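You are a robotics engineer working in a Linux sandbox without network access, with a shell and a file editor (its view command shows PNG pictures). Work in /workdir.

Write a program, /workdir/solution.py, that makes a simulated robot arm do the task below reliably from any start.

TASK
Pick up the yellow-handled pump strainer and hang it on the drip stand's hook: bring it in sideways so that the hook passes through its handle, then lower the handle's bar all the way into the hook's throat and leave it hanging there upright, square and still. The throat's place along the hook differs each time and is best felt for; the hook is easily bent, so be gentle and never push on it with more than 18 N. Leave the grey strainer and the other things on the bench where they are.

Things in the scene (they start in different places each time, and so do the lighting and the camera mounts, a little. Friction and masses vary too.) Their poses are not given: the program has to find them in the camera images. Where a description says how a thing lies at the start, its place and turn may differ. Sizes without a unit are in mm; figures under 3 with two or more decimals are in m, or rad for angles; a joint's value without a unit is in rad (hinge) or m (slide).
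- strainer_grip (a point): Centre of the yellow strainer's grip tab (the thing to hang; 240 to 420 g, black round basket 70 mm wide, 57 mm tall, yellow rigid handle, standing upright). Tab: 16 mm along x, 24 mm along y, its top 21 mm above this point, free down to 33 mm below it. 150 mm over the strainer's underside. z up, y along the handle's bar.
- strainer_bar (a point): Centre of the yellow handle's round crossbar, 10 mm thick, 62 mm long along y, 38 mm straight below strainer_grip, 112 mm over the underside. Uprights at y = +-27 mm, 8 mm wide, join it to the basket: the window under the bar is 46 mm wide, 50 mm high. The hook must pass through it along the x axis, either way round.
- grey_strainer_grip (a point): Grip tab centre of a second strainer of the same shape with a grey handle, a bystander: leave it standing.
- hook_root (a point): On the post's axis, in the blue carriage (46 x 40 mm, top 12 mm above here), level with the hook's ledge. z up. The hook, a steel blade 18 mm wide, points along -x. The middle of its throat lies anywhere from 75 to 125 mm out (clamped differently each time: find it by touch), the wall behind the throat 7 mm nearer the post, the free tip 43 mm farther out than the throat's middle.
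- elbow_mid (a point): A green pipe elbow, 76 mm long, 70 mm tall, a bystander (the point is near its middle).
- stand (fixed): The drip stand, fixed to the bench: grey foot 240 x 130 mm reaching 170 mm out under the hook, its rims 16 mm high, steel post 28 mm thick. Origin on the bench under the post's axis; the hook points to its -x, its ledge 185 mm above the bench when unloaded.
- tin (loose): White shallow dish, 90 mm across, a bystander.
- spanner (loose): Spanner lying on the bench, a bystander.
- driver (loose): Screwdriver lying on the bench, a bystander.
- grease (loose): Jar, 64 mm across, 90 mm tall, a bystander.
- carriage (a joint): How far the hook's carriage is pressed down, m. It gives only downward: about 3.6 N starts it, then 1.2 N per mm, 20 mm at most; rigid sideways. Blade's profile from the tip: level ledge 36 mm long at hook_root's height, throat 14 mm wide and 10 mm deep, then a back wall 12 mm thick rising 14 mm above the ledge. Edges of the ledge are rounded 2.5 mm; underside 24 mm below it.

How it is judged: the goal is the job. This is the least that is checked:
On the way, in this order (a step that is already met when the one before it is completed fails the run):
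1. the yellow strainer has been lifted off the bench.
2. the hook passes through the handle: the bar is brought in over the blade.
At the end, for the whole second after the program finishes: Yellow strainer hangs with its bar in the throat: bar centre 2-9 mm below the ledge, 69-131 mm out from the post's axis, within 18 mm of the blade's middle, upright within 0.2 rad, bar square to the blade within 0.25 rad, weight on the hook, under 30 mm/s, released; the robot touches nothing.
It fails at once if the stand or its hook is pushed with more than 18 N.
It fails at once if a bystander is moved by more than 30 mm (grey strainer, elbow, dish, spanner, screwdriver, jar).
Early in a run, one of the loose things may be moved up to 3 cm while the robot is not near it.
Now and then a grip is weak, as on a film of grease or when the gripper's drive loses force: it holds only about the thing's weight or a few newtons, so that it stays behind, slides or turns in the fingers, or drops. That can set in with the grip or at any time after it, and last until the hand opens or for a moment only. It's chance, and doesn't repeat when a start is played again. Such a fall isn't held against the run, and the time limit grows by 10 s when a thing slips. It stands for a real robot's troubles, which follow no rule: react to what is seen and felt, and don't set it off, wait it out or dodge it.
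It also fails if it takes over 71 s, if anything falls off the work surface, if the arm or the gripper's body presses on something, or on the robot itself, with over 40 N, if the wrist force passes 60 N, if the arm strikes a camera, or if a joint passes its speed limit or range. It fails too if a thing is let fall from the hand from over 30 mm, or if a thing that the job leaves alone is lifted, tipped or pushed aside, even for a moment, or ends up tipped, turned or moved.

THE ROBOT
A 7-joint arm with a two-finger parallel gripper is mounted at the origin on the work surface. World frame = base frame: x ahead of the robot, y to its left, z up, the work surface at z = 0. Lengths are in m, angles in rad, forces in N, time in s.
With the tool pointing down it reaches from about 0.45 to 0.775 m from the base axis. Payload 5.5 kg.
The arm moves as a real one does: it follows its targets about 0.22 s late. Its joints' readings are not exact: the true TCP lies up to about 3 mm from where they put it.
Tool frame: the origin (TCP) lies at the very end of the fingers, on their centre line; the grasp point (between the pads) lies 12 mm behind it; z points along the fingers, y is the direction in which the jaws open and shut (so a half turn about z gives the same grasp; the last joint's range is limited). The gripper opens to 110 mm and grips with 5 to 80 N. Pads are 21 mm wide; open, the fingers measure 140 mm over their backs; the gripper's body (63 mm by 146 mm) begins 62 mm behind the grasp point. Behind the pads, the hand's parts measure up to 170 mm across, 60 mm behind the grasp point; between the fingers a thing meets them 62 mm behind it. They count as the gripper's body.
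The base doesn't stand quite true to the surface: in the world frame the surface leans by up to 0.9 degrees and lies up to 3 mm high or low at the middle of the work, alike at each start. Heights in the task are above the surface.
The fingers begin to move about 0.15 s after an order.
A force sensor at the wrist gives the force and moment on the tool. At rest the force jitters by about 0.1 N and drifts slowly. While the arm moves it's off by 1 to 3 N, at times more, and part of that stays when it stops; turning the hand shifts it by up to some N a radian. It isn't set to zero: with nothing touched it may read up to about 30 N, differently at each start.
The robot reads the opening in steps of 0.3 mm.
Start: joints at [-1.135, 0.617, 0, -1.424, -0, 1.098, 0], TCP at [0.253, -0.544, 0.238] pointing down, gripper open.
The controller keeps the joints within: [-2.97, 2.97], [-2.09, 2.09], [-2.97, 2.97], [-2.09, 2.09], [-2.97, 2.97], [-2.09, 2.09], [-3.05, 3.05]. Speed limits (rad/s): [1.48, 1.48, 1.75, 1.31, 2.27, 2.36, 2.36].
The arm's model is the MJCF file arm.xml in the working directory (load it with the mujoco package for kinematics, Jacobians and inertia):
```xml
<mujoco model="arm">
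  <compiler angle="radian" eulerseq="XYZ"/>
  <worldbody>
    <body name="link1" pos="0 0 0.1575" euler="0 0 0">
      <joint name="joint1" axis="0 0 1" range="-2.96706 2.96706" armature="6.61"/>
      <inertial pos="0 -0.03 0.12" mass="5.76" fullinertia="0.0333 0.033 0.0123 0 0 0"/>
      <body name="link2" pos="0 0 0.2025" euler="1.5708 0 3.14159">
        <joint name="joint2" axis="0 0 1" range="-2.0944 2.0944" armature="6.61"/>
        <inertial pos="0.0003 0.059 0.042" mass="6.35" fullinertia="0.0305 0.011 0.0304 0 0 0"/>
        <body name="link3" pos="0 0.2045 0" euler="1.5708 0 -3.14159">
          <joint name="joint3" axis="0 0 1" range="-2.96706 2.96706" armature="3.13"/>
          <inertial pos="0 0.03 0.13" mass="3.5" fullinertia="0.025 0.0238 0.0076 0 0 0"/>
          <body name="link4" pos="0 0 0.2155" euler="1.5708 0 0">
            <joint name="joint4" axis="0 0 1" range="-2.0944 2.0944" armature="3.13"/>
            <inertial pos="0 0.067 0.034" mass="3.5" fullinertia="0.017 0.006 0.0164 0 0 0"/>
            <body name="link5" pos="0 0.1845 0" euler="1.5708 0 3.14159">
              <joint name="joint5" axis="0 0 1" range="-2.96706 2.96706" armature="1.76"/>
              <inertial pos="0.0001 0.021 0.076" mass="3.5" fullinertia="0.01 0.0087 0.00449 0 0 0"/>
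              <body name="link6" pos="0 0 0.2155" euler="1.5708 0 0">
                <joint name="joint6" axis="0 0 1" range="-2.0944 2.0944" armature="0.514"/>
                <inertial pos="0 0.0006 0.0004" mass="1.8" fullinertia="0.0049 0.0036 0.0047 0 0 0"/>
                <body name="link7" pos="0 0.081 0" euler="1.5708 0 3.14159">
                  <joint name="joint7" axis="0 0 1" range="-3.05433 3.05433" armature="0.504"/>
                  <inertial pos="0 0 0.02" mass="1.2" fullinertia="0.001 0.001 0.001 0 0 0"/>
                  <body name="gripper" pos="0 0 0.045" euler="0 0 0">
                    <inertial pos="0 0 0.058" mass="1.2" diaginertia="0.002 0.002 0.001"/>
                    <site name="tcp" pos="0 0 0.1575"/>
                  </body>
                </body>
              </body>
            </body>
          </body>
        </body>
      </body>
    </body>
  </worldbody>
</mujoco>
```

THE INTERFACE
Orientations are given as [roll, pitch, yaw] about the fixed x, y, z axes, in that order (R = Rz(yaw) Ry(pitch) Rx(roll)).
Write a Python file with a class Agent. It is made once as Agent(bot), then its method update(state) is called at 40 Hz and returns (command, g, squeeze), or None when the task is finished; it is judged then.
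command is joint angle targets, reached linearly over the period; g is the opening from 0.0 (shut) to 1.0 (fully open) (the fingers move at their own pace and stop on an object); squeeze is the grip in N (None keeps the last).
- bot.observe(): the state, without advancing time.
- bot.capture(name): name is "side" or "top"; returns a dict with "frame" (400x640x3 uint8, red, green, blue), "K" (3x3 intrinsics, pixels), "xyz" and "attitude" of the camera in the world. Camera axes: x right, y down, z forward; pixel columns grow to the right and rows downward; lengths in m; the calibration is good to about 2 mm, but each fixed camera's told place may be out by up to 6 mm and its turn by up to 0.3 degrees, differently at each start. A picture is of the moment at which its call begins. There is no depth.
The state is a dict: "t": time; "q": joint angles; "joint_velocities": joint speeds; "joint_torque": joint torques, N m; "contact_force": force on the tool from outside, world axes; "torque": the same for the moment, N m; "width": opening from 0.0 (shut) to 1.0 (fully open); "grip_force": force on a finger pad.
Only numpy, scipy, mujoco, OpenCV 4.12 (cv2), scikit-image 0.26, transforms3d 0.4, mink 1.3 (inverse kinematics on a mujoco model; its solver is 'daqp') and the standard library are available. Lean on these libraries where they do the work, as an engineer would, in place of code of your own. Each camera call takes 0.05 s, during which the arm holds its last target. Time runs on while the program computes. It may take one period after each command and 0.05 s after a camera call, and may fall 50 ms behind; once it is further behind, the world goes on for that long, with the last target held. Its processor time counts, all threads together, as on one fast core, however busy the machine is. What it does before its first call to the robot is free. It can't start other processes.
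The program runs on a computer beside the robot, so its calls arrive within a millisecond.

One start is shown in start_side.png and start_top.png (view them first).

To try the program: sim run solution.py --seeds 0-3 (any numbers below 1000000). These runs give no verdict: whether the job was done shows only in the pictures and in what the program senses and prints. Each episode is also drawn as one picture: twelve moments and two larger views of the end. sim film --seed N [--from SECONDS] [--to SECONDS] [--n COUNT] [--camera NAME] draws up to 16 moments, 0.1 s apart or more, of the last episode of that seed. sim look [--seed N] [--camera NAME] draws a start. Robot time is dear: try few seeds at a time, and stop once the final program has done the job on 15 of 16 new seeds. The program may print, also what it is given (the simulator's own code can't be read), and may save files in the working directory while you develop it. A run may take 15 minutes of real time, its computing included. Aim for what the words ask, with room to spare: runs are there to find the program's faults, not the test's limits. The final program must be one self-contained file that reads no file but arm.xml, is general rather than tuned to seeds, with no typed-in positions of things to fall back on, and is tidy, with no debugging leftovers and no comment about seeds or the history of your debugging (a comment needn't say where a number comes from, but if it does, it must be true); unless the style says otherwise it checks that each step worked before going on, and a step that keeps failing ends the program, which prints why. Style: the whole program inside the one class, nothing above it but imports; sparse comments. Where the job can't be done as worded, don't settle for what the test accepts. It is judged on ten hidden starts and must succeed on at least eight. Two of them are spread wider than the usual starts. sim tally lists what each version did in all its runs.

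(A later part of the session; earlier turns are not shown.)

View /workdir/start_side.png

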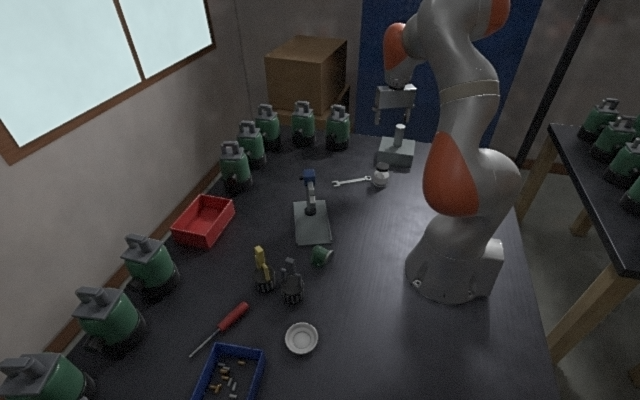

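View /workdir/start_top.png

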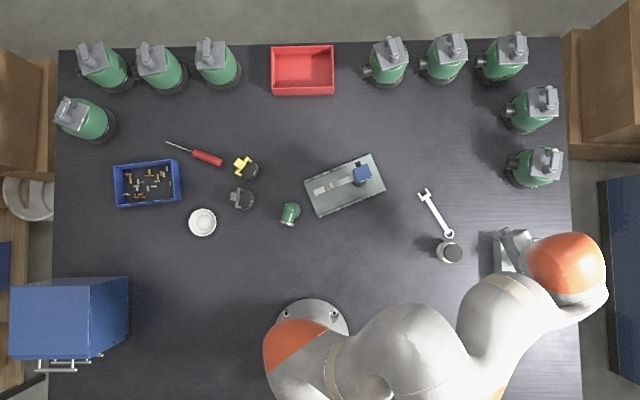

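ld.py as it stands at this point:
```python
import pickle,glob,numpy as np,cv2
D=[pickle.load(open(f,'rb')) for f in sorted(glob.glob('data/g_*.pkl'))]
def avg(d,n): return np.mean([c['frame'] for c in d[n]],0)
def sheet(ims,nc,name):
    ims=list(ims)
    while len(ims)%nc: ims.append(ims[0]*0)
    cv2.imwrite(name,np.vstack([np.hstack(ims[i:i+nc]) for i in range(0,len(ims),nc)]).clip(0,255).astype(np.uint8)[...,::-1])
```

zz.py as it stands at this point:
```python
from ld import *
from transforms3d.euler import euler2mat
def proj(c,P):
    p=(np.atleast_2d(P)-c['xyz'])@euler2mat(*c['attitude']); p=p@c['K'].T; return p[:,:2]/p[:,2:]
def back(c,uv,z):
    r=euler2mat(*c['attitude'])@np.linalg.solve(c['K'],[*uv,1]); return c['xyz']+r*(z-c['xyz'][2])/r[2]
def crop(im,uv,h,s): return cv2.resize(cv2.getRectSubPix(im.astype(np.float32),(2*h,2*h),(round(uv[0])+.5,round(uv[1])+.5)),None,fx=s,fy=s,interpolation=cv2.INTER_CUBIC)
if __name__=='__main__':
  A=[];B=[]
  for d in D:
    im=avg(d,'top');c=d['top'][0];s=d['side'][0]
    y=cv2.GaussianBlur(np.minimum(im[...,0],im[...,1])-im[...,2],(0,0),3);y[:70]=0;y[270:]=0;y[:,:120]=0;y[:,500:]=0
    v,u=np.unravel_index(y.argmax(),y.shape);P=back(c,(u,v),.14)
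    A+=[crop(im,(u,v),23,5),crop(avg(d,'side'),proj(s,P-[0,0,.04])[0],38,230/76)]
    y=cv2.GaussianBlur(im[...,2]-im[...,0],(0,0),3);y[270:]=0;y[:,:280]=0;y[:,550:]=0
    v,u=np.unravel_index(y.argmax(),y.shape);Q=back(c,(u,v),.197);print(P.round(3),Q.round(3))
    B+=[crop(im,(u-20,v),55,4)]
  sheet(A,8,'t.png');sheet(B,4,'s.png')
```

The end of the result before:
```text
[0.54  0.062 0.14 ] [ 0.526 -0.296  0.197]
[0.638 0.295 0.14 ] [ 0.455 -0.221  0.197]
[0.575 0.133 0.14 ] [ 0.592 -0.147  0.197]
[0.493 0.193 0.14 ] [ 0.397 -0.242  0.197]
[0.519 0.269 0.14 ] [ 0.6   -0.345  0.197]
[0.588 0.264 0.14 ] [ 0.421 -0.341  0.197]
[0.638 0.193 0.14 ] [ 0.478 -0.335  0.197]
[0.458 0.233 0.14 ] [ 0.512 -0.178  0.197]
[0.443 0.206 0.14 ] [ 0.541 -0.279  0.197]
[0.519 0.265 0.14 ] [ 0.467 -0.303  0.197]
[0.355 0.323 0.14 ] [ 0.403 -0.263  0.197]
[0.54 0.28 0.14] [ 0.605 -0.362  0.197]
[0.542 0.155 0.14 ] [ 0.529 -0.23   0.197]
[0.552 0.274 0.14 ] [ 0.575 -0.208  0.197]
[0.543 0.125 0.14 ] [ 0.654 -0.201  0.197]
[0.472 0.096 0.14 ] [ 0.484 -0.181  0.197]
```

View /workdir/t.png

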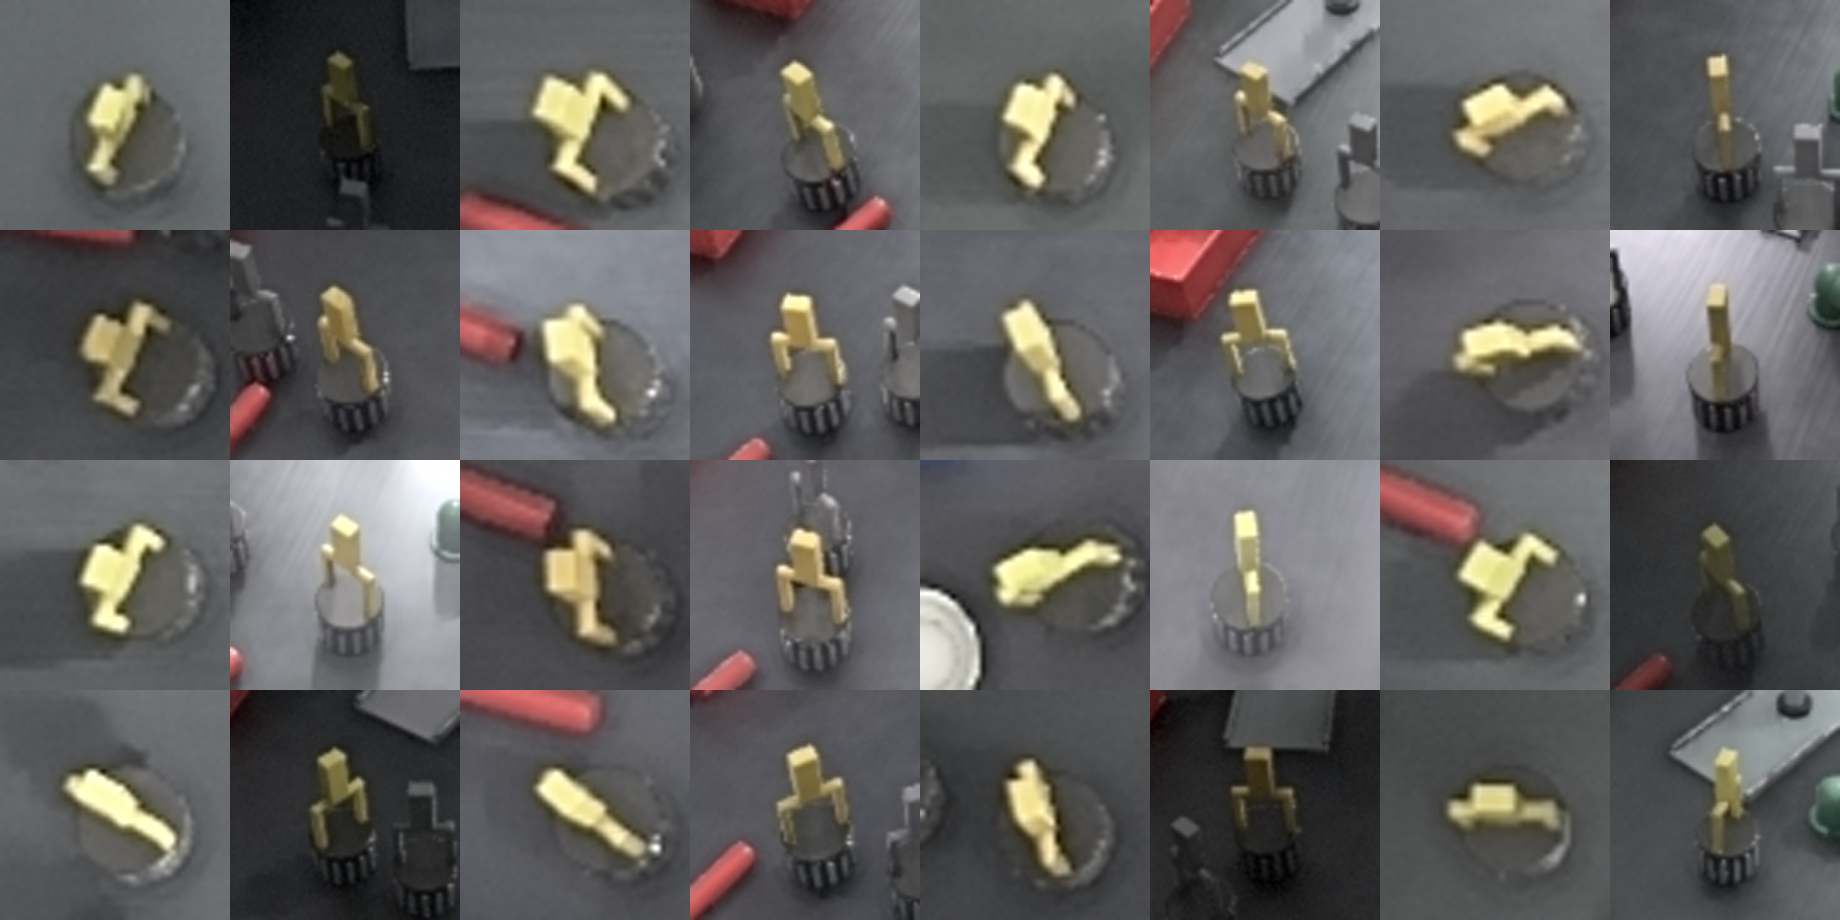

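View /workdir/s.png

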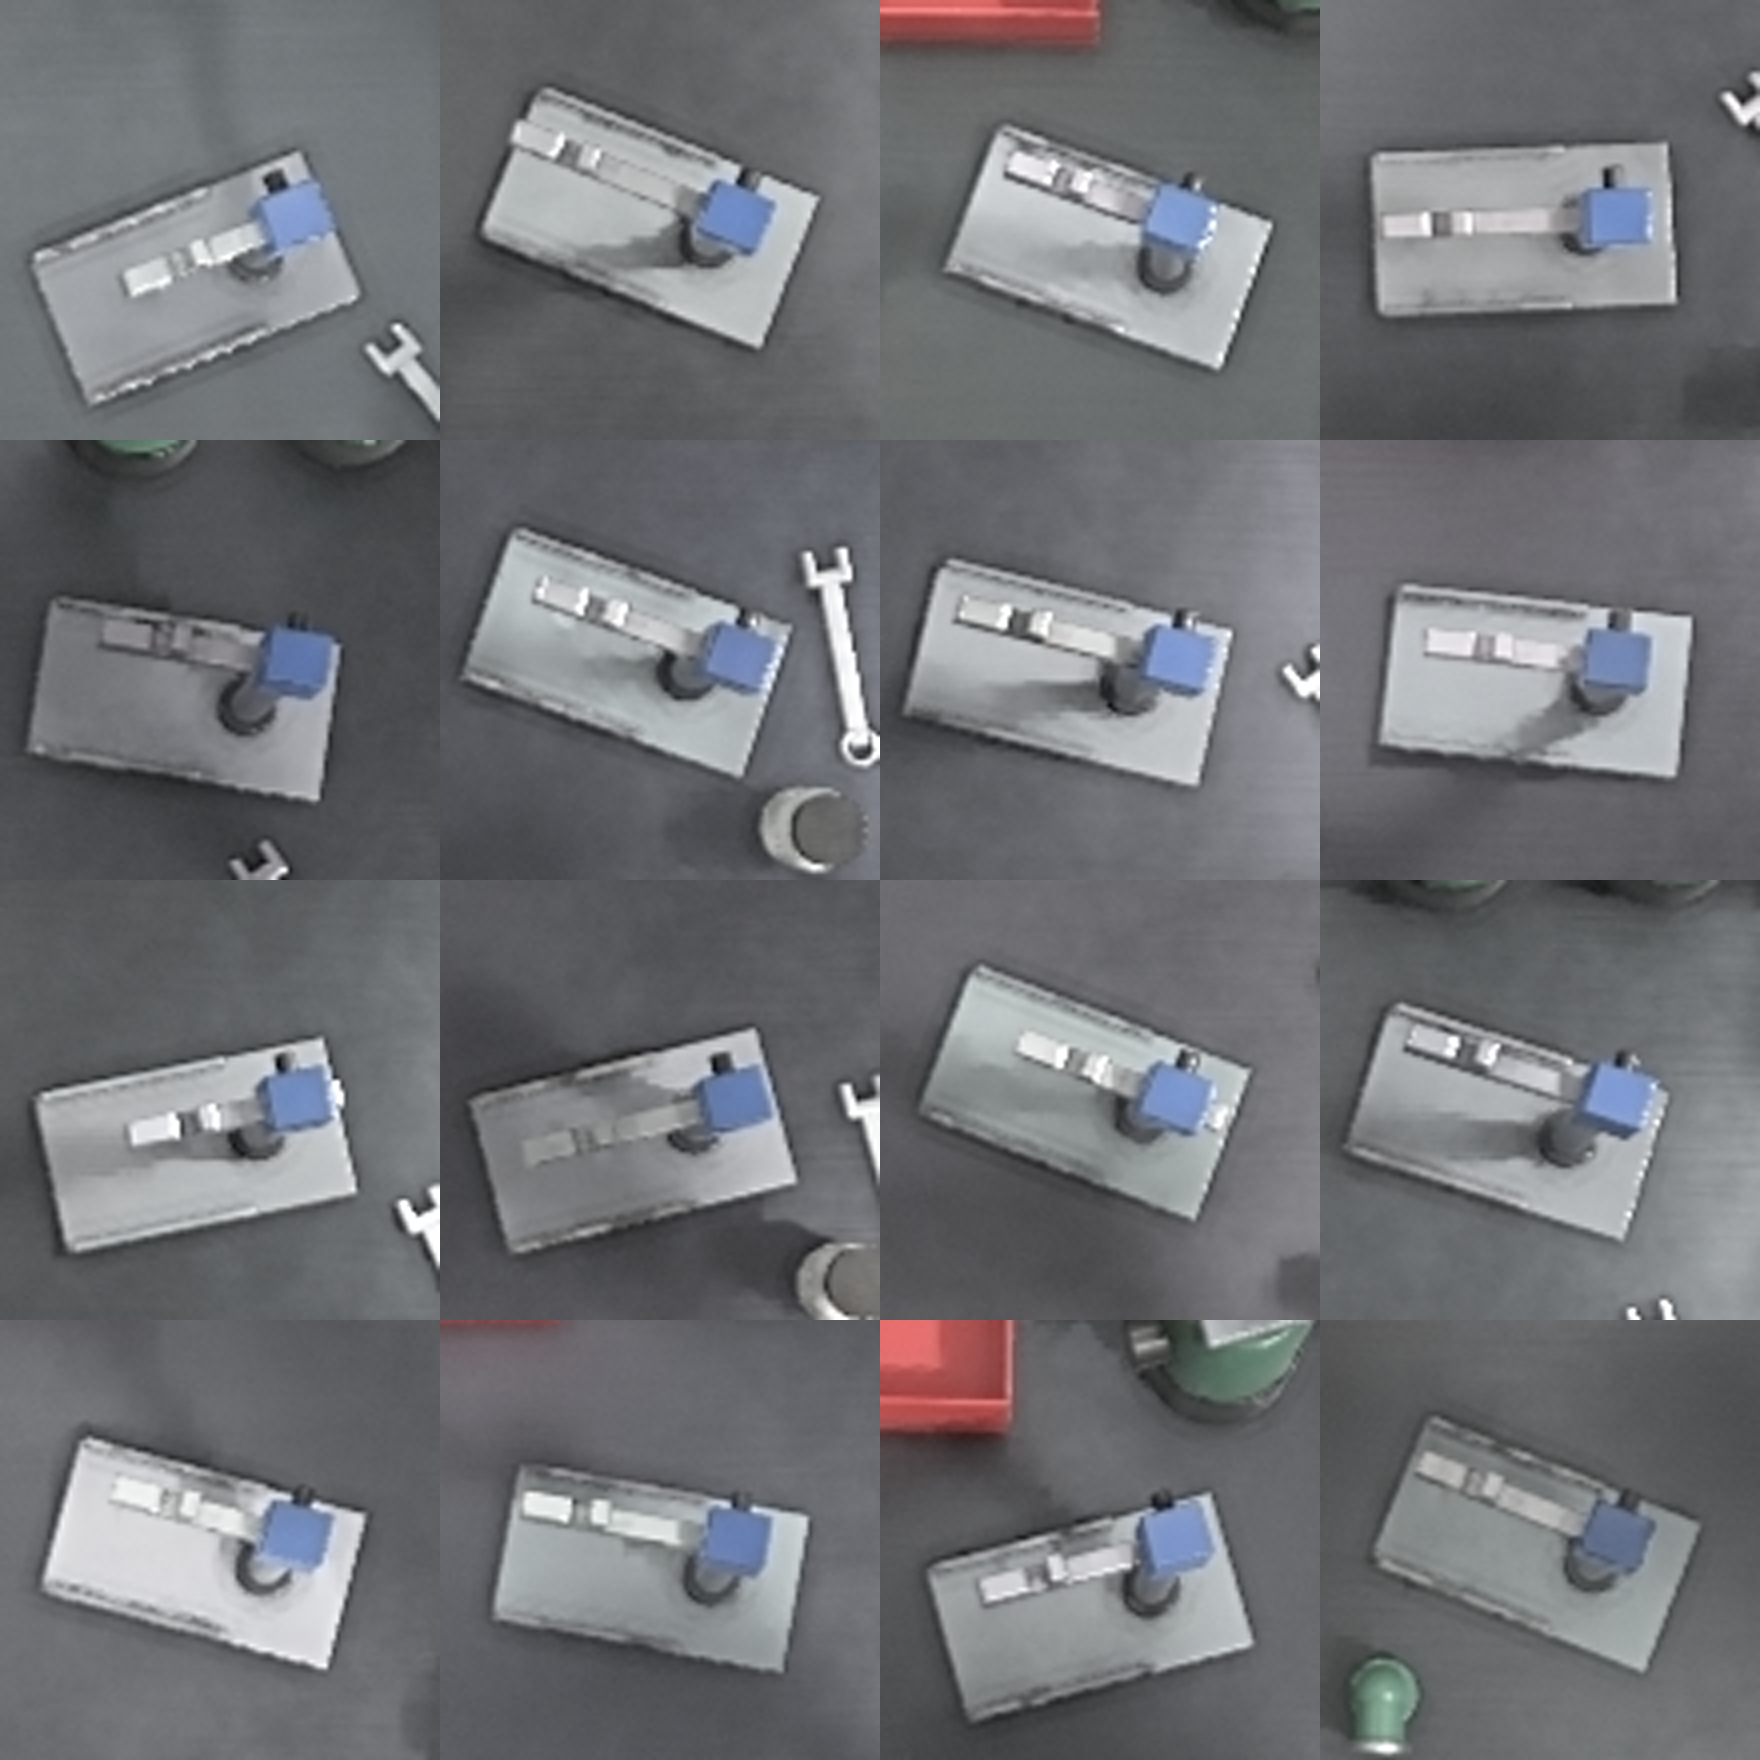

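```bash
cd /workdir; cat > vis.py <<'E'
import itertools
import cv2
import numpy as np
from scipy.ndimage import map_coordinates
from scipy.optimize import least_squares, minimize
from transforms3d.euler import euler2mat


class Vis:
    GRIP_Z = 0.150
    LEDGE_Z = 0.185
    # Boxes as (centre, half size), about the grip point and the hook's root.
    HANDLE = [((0, 0, -0.006), (0.008, 0.012, 0.027)),
              ((0, 0, -0.038), (0.0045, 0.031, 0.0045)),
              ((0, 0.027, -0.0655), (0.004, 0.004, 0.0275)),
              ((0, -0.027, -0.0655), (0.004, 0.004, 0.0275))]
    CARRIAGE = [((0, 0, -0.009), (0.023, 0.020, 0.021))]

    def picture(self, name, count=2):
        shots = [self.bot.capture(name) for _ in range(count)]
        image = np.mean([s["frame"] for s in shots], axis=0, dtype=np.float32)
        r, g, b = cv2.split(image)
        return {"name": name, "K": shots[0]["K"], "xyz": np.array(shots[0]["xyz"]),
                "R": euler2mat(*shots[0]["attitude"]), "grey": (r + g + b) / 3,
                "yellow": np.minimum(r, g) - b - 0.5 * np.maximum(np.abs(r - g) - 0.12 * r, 0),
                "blue": b - (r + g) / 2, "green": g - np.maximum(r, b)}

    @staticmethod
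    def project(view, points):
        p = (points - view["xyz"]) @ view["R"] @ view["K"].T
        return p[..., :2] / p[..., 2:]

    def sample(self, view, image, points):
        uv = self.project(view, points)
        return map_coordinates(image, [uv[..., 1], uv[..., 0]], order=1)

    @staticmethod
    def bench_grid(z, step=0.005):
        x, y = np.mgrid[0.2:0.8:step, -0.55:0.55:step].reshape(2, -1)
        keep = (np.hypot(x, y) > 0.33) & (np.hypot(x, y) < 0.85)
        return np.column_stack([x, y, np.full_like(x, z)])[keep]

    def find_blob(self, views, colour, z):
        grid = self.bench_grid(z)
        scores = []
        for view in views:
            blob = cv2.GaussianBlur(view[colour], (0, 0), 2.5) - cv2.GaussianBlur(view[colour], (0, 0), 9)
            scores.append(np.maximum(self.sample(view, blob, grid), 0))
        score = np.prod(scores, axis=0) ** (1 / len(views))
        return grid[score.argmax()], score.max()

    def silhouette(self, view, boxes, point, turn, corner, size):
        signs = np.array(list(itertools.product((-1, 1), repeat=3)))
        canvas = np.zeros((size * 4, size * 4), np.uint8)
        for centre, half in boxes:
            uv = self.project(view, point + (centre + signs * half) @ turn.T)
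            hull = cv2.convexHull(np.int32(((uv - corner) * 4 + 1.5) * 16))
            cv2.fillConvexPoly(canvas, hull, 255, cv2.LINE_AA, 4)
        small = cv2.resize(np.float32(canvas) / 255, (size, size), interpolation=cv2.INTER_AREA)
        return cv2.GaussianBlur(small, (0, 0), 0.9)

    def fit_shape(self, views, colour, boxes, point, yaws, size=64):
        """Match a coloured shape: its origin's pixel in each view, its yaw, and the worst match."""
        middle = np.mean([centre for centre, _ in boxes], axis=0)
        patches = []
        for view in views:
            centre = np.round(self.project(view, point + middle))
            patch = cv2.getRectSubPix(view[colour], (size, size), tuple(centre - 0.5))
            patch = cv2.GaussianBlur(patch - np.median(patch), (0, 0), 0.6)
            level = max(0.75 * np.sort(patch[16:-16, 16:-16], axis=None)[-30], 5)
            patches.append((centre - size // 2, np.clip(patch / level, 0, 1)))

        def drawn(yaw, shifts):
            return [self.silhouette(view, boxes, point, euler2mat(0, 0, yaw), corner - shift, size)
                    for view, (corner, _), shift in zip(views, patches, shifts)]

        def align(yaw):
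            total, shifts = 0, []
            for model, (_, patch) in zip(drawn(yaw, np.zeros((len(views), 2))), patches):
                match = cv2.matchTemplate(patch, model[9:-9, 9:-9], cv2.TM_CCORR_NORMED)
                _, best, _, at = cv2.minMaxLoc(match)
                total += best
                shifts += [at[0] - 9, at[1] - 9]
            return total, [yaw * 10, *shifts]

        def residual(p):
            models = drawn(p[0] / 10, p[1:].reshape(-1, 2))
            return np.ravel([np.minimum(1.15 * m, 1) - patch for m, (_, patch) in zip(models, patches)])

        def jacobian(p):
            return np.column_stack([(residual(p + d) - residual(p - d)) / 0.8 for d in 0.4 * np.eye(len(p))])

        p = least_squares(residual, max(map(align, yaws))[1], jacobian, max_nfev=8, xtol=1e-3).x
        shifts = p[1:].reshape(-1, 2)
        match = min(np.corrcoef(m[10:-10, 10:-10].ravel(), patch[10:-10, 10:-10].ravel())[0, 1]
                    for m, (_, patch) in zip(drawn(p[0] / 10, shifts), patches))
        self.dbg = [np.dstack([patch, m, patch])*255 for m, (_, patch) in zip(drawn(p[0] / 10, shifts), patches)]
        return [self.project(v, point) + s for v, s in zip(views, shifts)], p[0] / 10, match

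    def foot_yaw(self, top, root):
        """Turn the foot's outline about the post until it lies on the picture's edges."""
        along, across = np.linspace(-0.165, 0.065, 30), np.linspace(-0.06, 0.06, 16)
        edge = np.array([(x, s * 0.065, 0.010, 0, s, 0) for x in along for s in (-1, 1)]
                        + [(x, y, 0.008, s, 0, 0) for y in across for x, s in ((-0.17, -1), (0.07, 1))])
        image = np.log(cv2.GaussianBlur(top["grey"], (0, 0), 1.0) + 10)

        def cost(p, reach):
            turn = euler2mat(0, 0, p[2] / 10)
            points = edge[:, :3] @ turn.T + [root[0] + p[0] / 100, root[1] + p[1] / 100, 0]
            out = reach * edge[:, 3:] @ turn.T
            step = self.sample(top, image, points - out) - self.sample(top, image, points + out)
            return -np.mean(np.tanh(step / 0.4))

        yaw = min(np.radians(np.arange(-180, 180, 2)), key=lambda a: cost([0, 0, a * 10], 0.007))
        start = np.array([0, 0, yaw * 10])
        best = minimize(cost, start, (0.003,), "Nelder-Mead",
                        options={"initial_simplex": start + 0.3 * np.eye(4, 3), "xatol": 0.01})
        self.dbg=best.x
        return best.x[2] / 10, -best.fun
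E
cat > tv.py <<'E'
from ld import *; from zz import *; from vis import *; import time
class Bot:
    def __init__(s,d): s.d=d;s.i=0
    def capture(s,n): s.i+=1; return s.d[n][s.i%4]
np.set_printoptions(precision=1,suppress=True,linewidth=200)
if __name__=='__main__':
  A=[]
  for d in D:
    v=Vis();v.bot=Bot(d);t=time.process_time()
    V=[v.picture('top'),v.picture('side')];cs=[d['top'][0],d['side'][0]]
    p,sc=v.find_blob(V,'yellow',.145);p[2]=.15
    uv,yaw,m=v.fit_shape(V,'yellow',v.HANDLE,p,np.radians(np.arange(0,180,12)));A+=v.dbg
    P=[back(c,u,.15) for c,u in zip(cs,uv)]
    ys=[v.fit_shape([w],'yellow',v.HANDLE,p,np.radians(np.arange(0,180,12)))[1] for w in V]
    q,sc2=v.find_blob(V,'blue',.185)
    fy,fs=v.foot_yaw(V[0],q);fd=v.dbg
    uv,y2,m2=v.fit_shape(V,'blue',v.CARRIAGE,q,[fy]);A+=v.dbg
    Q=[back(c,u,.185) for c,u in zip(cs,uv)]
    print('%.0f %.2f'%(sc,m),np.degrees([yaw,*ys]),(P[1]-P[0])[:2]*1e3,'| %.0f %.2f %.2f'%(sc2,m2,fs),np.degrees([fy,y2]),(Q[1]-Q[0])[:2]*1e3,(q[:2]+fd[:2]/100-Q[0][:2])*1e3,'%.2f'%(time.process_time()-t))
  sheet([cv2.resize(a,None,fx=3.5,fy=3.5) for a in A],8,'t.png')
E
OMP_NUM_THREADS=1 python tv.py
```

View /workdir/t.png

```text
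28 0.92 [66.  64.3 66.2] [ 3.3 -8.3] | 26 0.96 0.59 [-69.6 -68. ] [  4. -15.] [-0.4  2.2] 0.18
42 0.96 [70.2 70.8 70. ] [-10.9   3.7] | 28 0.41 0.08 [-99.7 -78.8] [-34.1 -20.7] [-24.1  15.2] 0.18
35 0.94 [71.4 70.7 71.7] [2.1 6.1] | 36 0.96 0.71 [-110.1 -109.3] [3.5 0.8] [-1.  -2.1] 0.16
33 0.92 [22.9 27.7 37.5] [-0.5  3.1] | 28 0.43 0.07 [-100.2  -80.7] [-29.4 -16.1] [-26.8  11.2] 0.18
34 0.95 [69.9 71.2 69.1] [-1.4  3. ] | 37 0.96 0.70 [-100.3 -101.9] [ 2.3 -4.6] [1.3 1.1] 0.18
45 0.92 [98.6 98.5 98.7] [-0.7  6.4] | 35 0.35 0.05 [52.7 43.2] [-4.3 17. ] [ 3.  -4.9] 0.20
38 0.92 [109.6 109.5 109.3] [3.6 4.6] | 34 0.34 0.07 [-136.4 -137.3] [-3.3 20.3] [13.2  3.9] 0.20
31 0.92 [15.4 15.8 15.1] [1.5 8.8] | 24 0.39 0.06 [-88.2 -77.4] [-19.9 -15.6] [-14.5  11. ] 0.20
38 0.93 [68.8 69.4 67.7] [-3.  -3.2] | 30 0.31 0.07 [-99.2 -88.8] [-15.9  24.8] [-24.5  11.6] 0.17
38 0.95 [92.7 93.3 92.6] [-10.6  10.1] | 39 0.94 0.76 [-77.5 -77.2] [-5.4 10.5] [0.4 1.9] 0.20
33 0.93 [29.1 27.6 30.7] [12.2  1.4] | 47 0.43 0.14 [151.4 128. ] [ 1.5 25.2] [ 8.8 11.3] 0.21
33 0.94 [59.7 61.7 59.2] [-1.8  7.3] | 23 0.92 0.62 [-106.6 -104. ] [0.2 4.6] [-0.3  1.3] 0.16
33 0.91 [154.3 155.1 153.2] [0.8 0.7] | 27 0.96 0.76 [-105.3 -104.2] [ 4.1 -7.8] [1.3 0.6] 0.21
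37 0.92 [138.  135.4 140.5] [-7.8 -2.5] | 34 0.96 0.63 [-101.3 -100.2] [-7.9 -8.8] [0.6 0.8] 0.24
24 0.94 [103.7 105.3 101.3] [ 4.7 -6.1] | 28 0.94 0.72 [-73.7 -72.2] [  8.8 -16.9] [-0.1  1.1] 0.18
36 0.95 [-0.4  0.8 -0.9] [-4.9  2.9] | 35 0.43 0.07 [-98.5 -78.4] [-27.5 -20.3] [-28.8  13.1] 0.17
```

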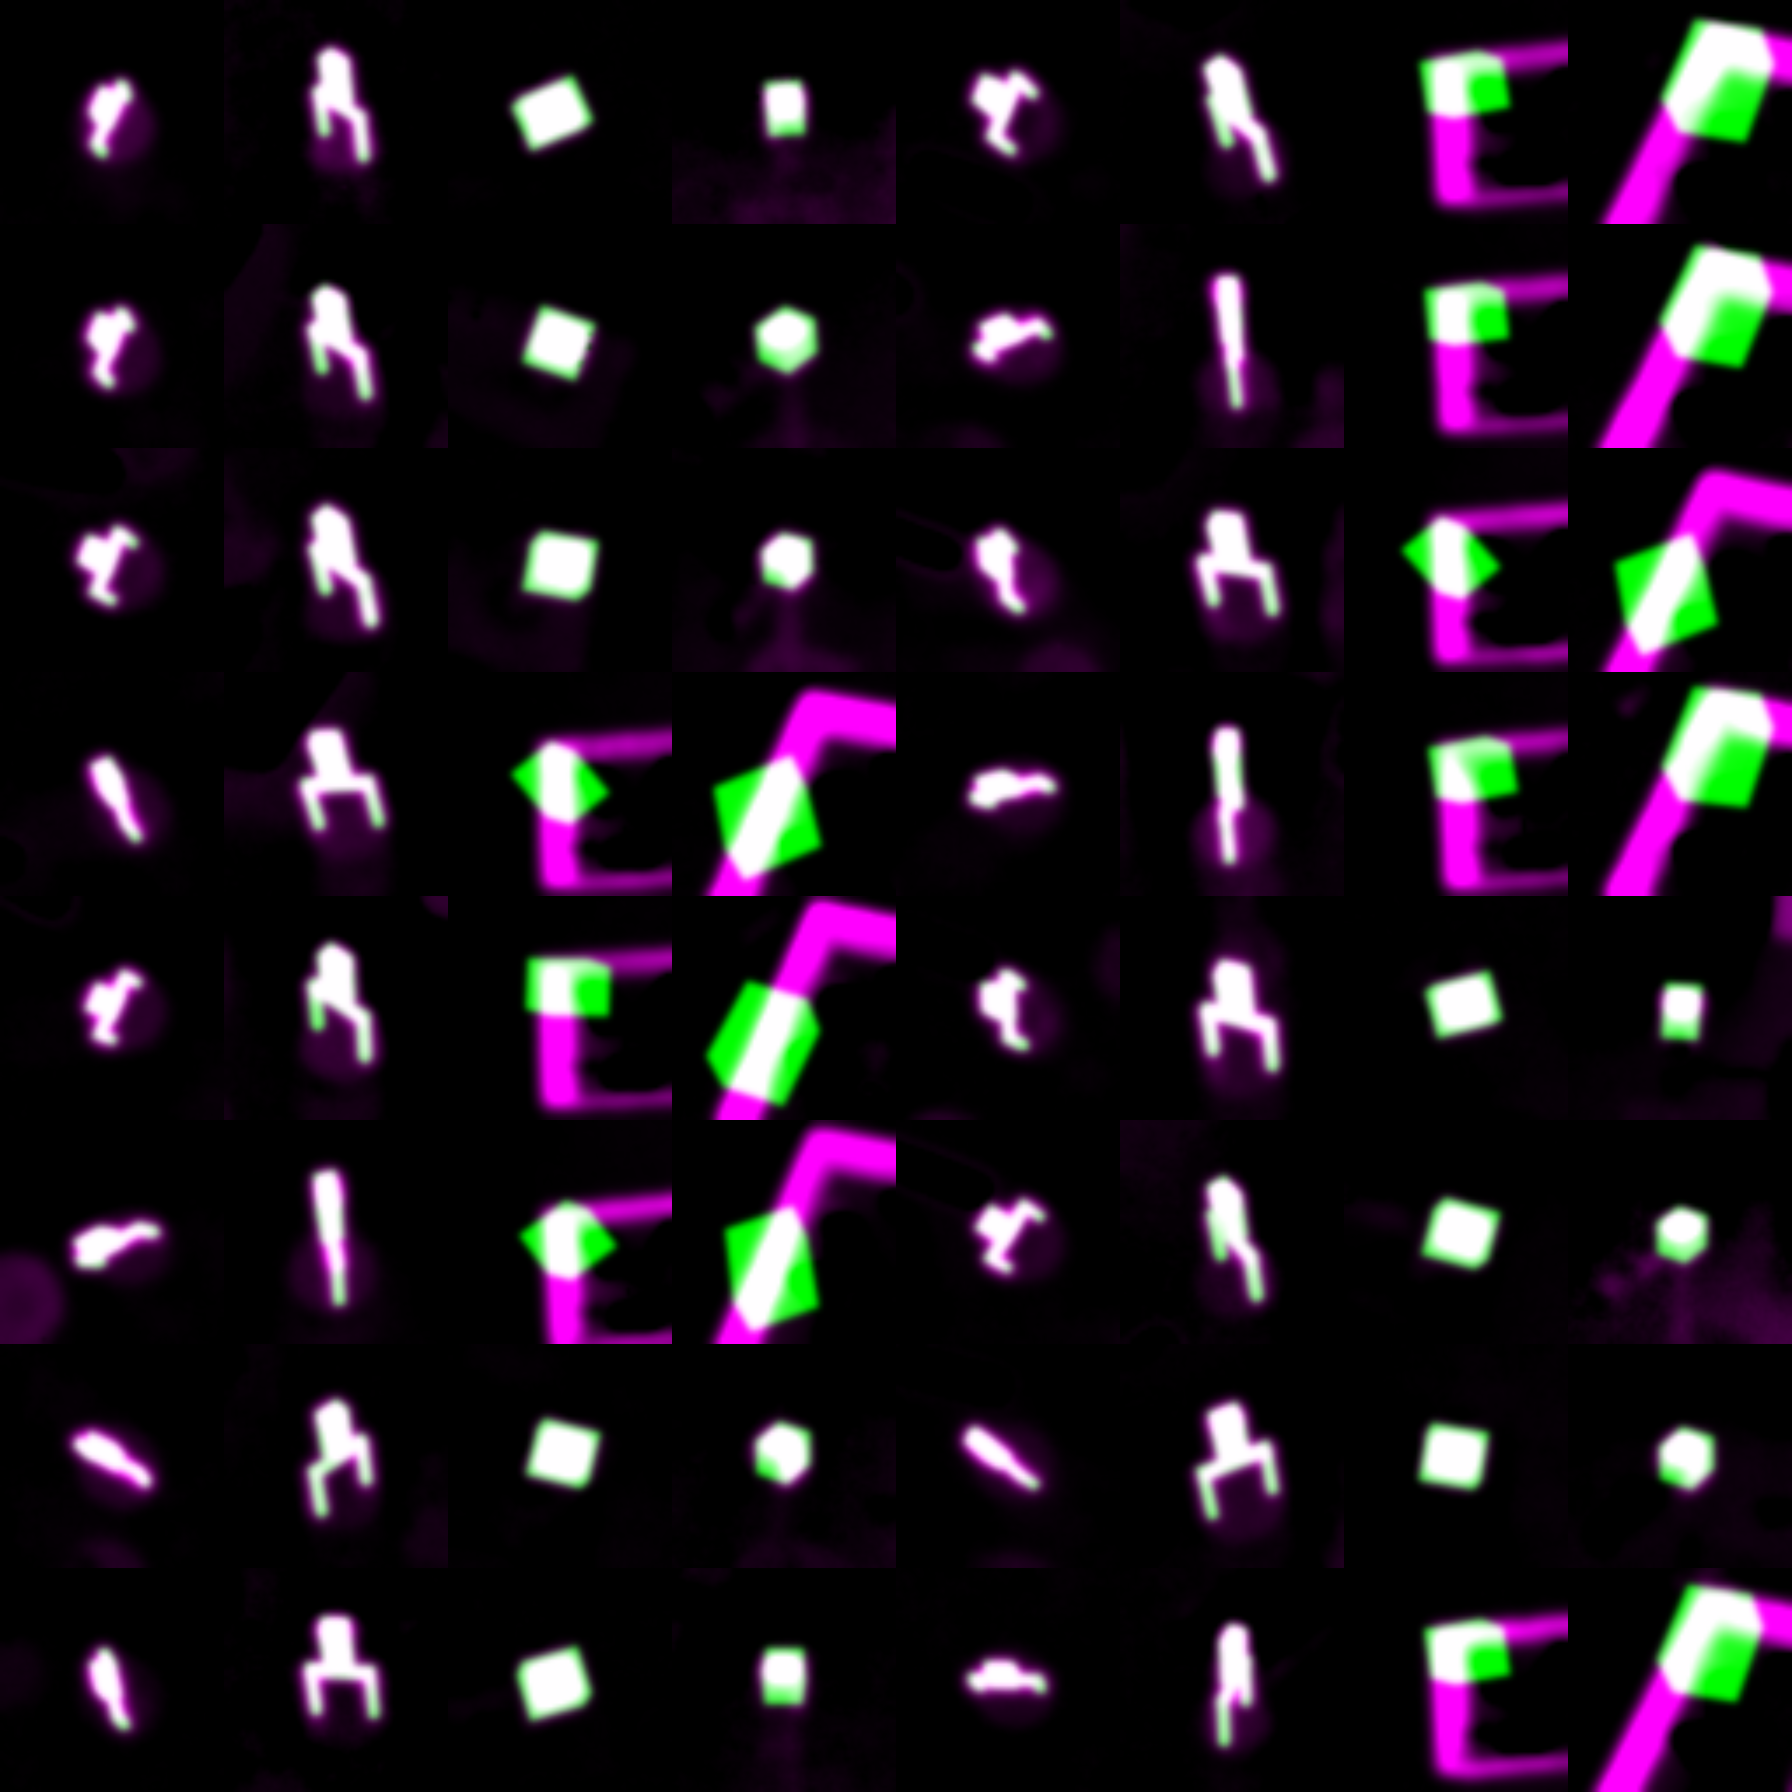

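```bash
cd /workdir; python - <<'E'
s=open('vis.py').read()
s=s.replace("((0, 0, -0.009), (0.023, 0.020, 0.021))","((0, 0, -0.006), (0.023, 0.020, 0.018))")
s=s.replace("def find_blob(self, views, colour, z):","def find_blobs(self, views, colour, z, count):")
s=s.replace("""        score = np.prod(scores, axis=0) ** (1 / len(views))
        return grid[score.argmax()], score.max()
""","""        score = np.prod(scores, axis=0)
        for _ in range(count):
            best = grid[score.argmax()]
            score[np.linalg.norm(grid - best, axis=1) < 0.04] = 0
            yield best
""")
s+='''
    def find_grey(self, top, side, known):
        """The second basket: a round rim from above, upright slots from the side."""
        grid = self.bench_grid(0.057, 0.004)
        angles = np.linspace(0, 2 * np.pi, 24, endpoint=False)
        ring = np.column_stack([np.cos(angles), np.sin(angles), 0 * angles])
        slopes = []
        for view in (top, side):
            image = np.log(view["grey"] + 10)
            slopes.append([cv2.Sobel(image, -1, *d) / 8 for d in ((1, 0), (0, 1))])
        slots = cv2.blur(np.abs(slopes[1][0]) - np.abs(slopes[1][1]), (5, 5))
        facing = side["xyz"] - grid.mean(axis=0)
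        front = ring[ring @ facing > 0.6 * np.linalg.norm(facing[:2])]
        striped = self.sample(side, slots, grid[:, None] + 0.035 * front - [0, 0, 0.03]).mean(axis=1)
        plain = cv2.GaussianBlur(top["yellow"],(0,0),2)
        keep = np.argsort(-striped)[:3000]
        grid, striped = grid[keep], striped[keep]
        rim = grid[:, None] + 0.035 * ring
        normal = self.project(top, rim) - self.project(top, grid)[:, None]
        normal /= np.linalg.norm(normal, axis=2, keepdims=True)
        image = cv2.GaussianBlur(top["yellow"],(0,0),1)
        grey = np.log(cv2.GaussianBlur(top["grey"],(0,0),0.7) + 10)
        slope = np.stack([self.sample(top, cv2.Sobel(grey,-1,*d)/8, rim) for d in ((1, 0), (0, 1))], axis=2)
        round_ = (np.sum(slope * normal, axis=2) ** 2 / (np.sum(slope ** 2, axis=2) + 0.015 ** 2)).mean(axis=1)
        score = np.maximum(striped,0) * round_
        self.dbg=(grid,striped,round_)
        for point in known:
            score[np.linalg.norm(grid[:, :2] - point[:2], axis=1) < 0.06] = 0
        return grid[score.argmax()], score
'''
open('vis.py','w').write(s)
E
cat > tg.py <<'E'
from tv import *
A=[]
for d in D:
    v=Vis();v.bot=Bot(d);t=time.process_time()
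    V=[v.picture('top'),v.picture('side')];cs=[d['top'][0],d['side'][0]]
    p=next(v.find_blobs(V,'yellow',.145,1))
    for k,q in enumerate(v.find_blobs(V,'blue',.185,12)):
        fy,fs=v.foot_yaw(V[0],q)
        if fs>.3: break
    uv,y2,m2=v.fit_shape(V,'blue',v.CARRIAGE,q,[fy])
    Q=[back(c,u,.185) for c,u in zip(cs,uv)]
    g,sc=v.find_grey(*V,[p]);gr,st,ro=v.dbg
    far=np.linalg.norm(gr-g,axis=1)>.05; i=sc.argmax();j=(sc*far).argmax()
    print(k,'%.2f %.2f'%(fs,m2),np.degrees([fy,y2]),(Q[1]-Q[0])[:2]*1e3,'grey %.3f %.2f | next %.3f %.2f'%(st[i],ro[i],st[j],ro[j]),gr[j]*1e3,'d %.3f'%np.linalg.norm((g-p)[:2]),'%.2f'%(time.process_time()-t))
    im=avg(d,'top').copy();cv2.circle(im,np.int32(proj(cs[0],g)[0]),15,(255,0,0));cv2.circle(im,np.int32(proj(cs[0],q-.17*np.array([np.cos(fy),np.sin(fy),0]))[0]),4,(255,0,0));A.append(im[60:320,90:550])
sheet(A,4,'t.png')
E
OMP_NUM_THREADS=1 python tg.py
```

View /workdir/t.png

```text
0 0.59 0.96 [-69.6 -67.4] [  3.9 -14.1] grey 0.109 0.78 | next 0.106 0.57 [472. 518.  57.] d 0.172 0.23
3 0.74 0.77 [-112.7 -111.2] [-14.6  26.6] grey 0.174 0.55 | next 0.096 0.59 [ 472. -258.   57.] d 0.184 0.29
0 0.71 0.96 [-110.1 -109.5] [2.7 3.6] grey 0.093 0.68 | next 0.065 0.59 [480. 474.  57.] d 0.137 0.19
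1 0.75 0.93 [-86.5 -85.9] [ 1.2 -3.9] grey 0.158 0.66 | next 0.100 0.42 [ 440. -338.   57.] d 0.119 0.22
0 0.70 0.95 [-100.3 -101.9] [ 1.5 -2.1] grey 0.122 0.64 | next 0.066 0.67 [328. 354.  57.] d 0.115 0.21
1 0.74 0.83 [-109.2 -108.8] [-4.3 16.4] grey 0.109 0.79 | next 0.076 0.59 [468. 522.  57.] d 0.105 0.23
2 0.39 0.59 [-103.2 -104.1] [3.8 5.1] grey 0.144 0.74 | next 0.093 0.69 [ 504. -374.   57.] d 0.206 0.25
1 0.72 0.96 [-96.  -94.2] [ 2.4 -2.2] grey 0.204 0.57 | next 0.086 0.49 [480. 474.  57.] d 0.176 0.22
3 0.45 0.52 [-77.4 -79.5] [-8.2 25.9] grey 0.078 0.65 | next 0.089 0.54 [476. 466.  57.] d 0.183 0.29
0 0.76 0.96 [-77.5 -77.4] [-5.8 12.3] grey 0.093 0.52 | next 0.078 0.59 [472. 530.  57.] d 0.109 0.20
1 0.68 0.97 [-111.7 -110.7] [11.1 -5.2] grey 0.086 0.57 | next 0.064 0.64 [468. 510.  57.] d 0.247 0.23
0 0.62 0.92 [-106.6 -104.9] [-0.1  5.4] grey 0.066 0.60 | next 0.053 0.57 [ 620. -402.   57.] d 0.250 0.19
0 0.76 0.95 [-105.3 -104.8] [ 3.2 -4.8] grey 0.179 0.61 | next 0.076 0.65 [360. 354.  57.] d 0.102 0.18
0 0.63 0.96 [-101.3 -100.8] [-8.3 -6.6] grey 0.130 0.64 | next 0.085 0.43 [468. 514.  57.] d 0.111 0.19
0 0.72 0.95 [-73.7 -72.6] [  8.  -13.9] grey 0.108 0.66 | next 0.064 0.77 [324. 422.  57.] d 0.102 0.19
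1 0.53 0.96 [-111.3 -109.8] [-4.9 -0.8] grey 0.140 0.48 | next 0.085 0.49 [456. 522.  57.] d 0.201 0.23
```

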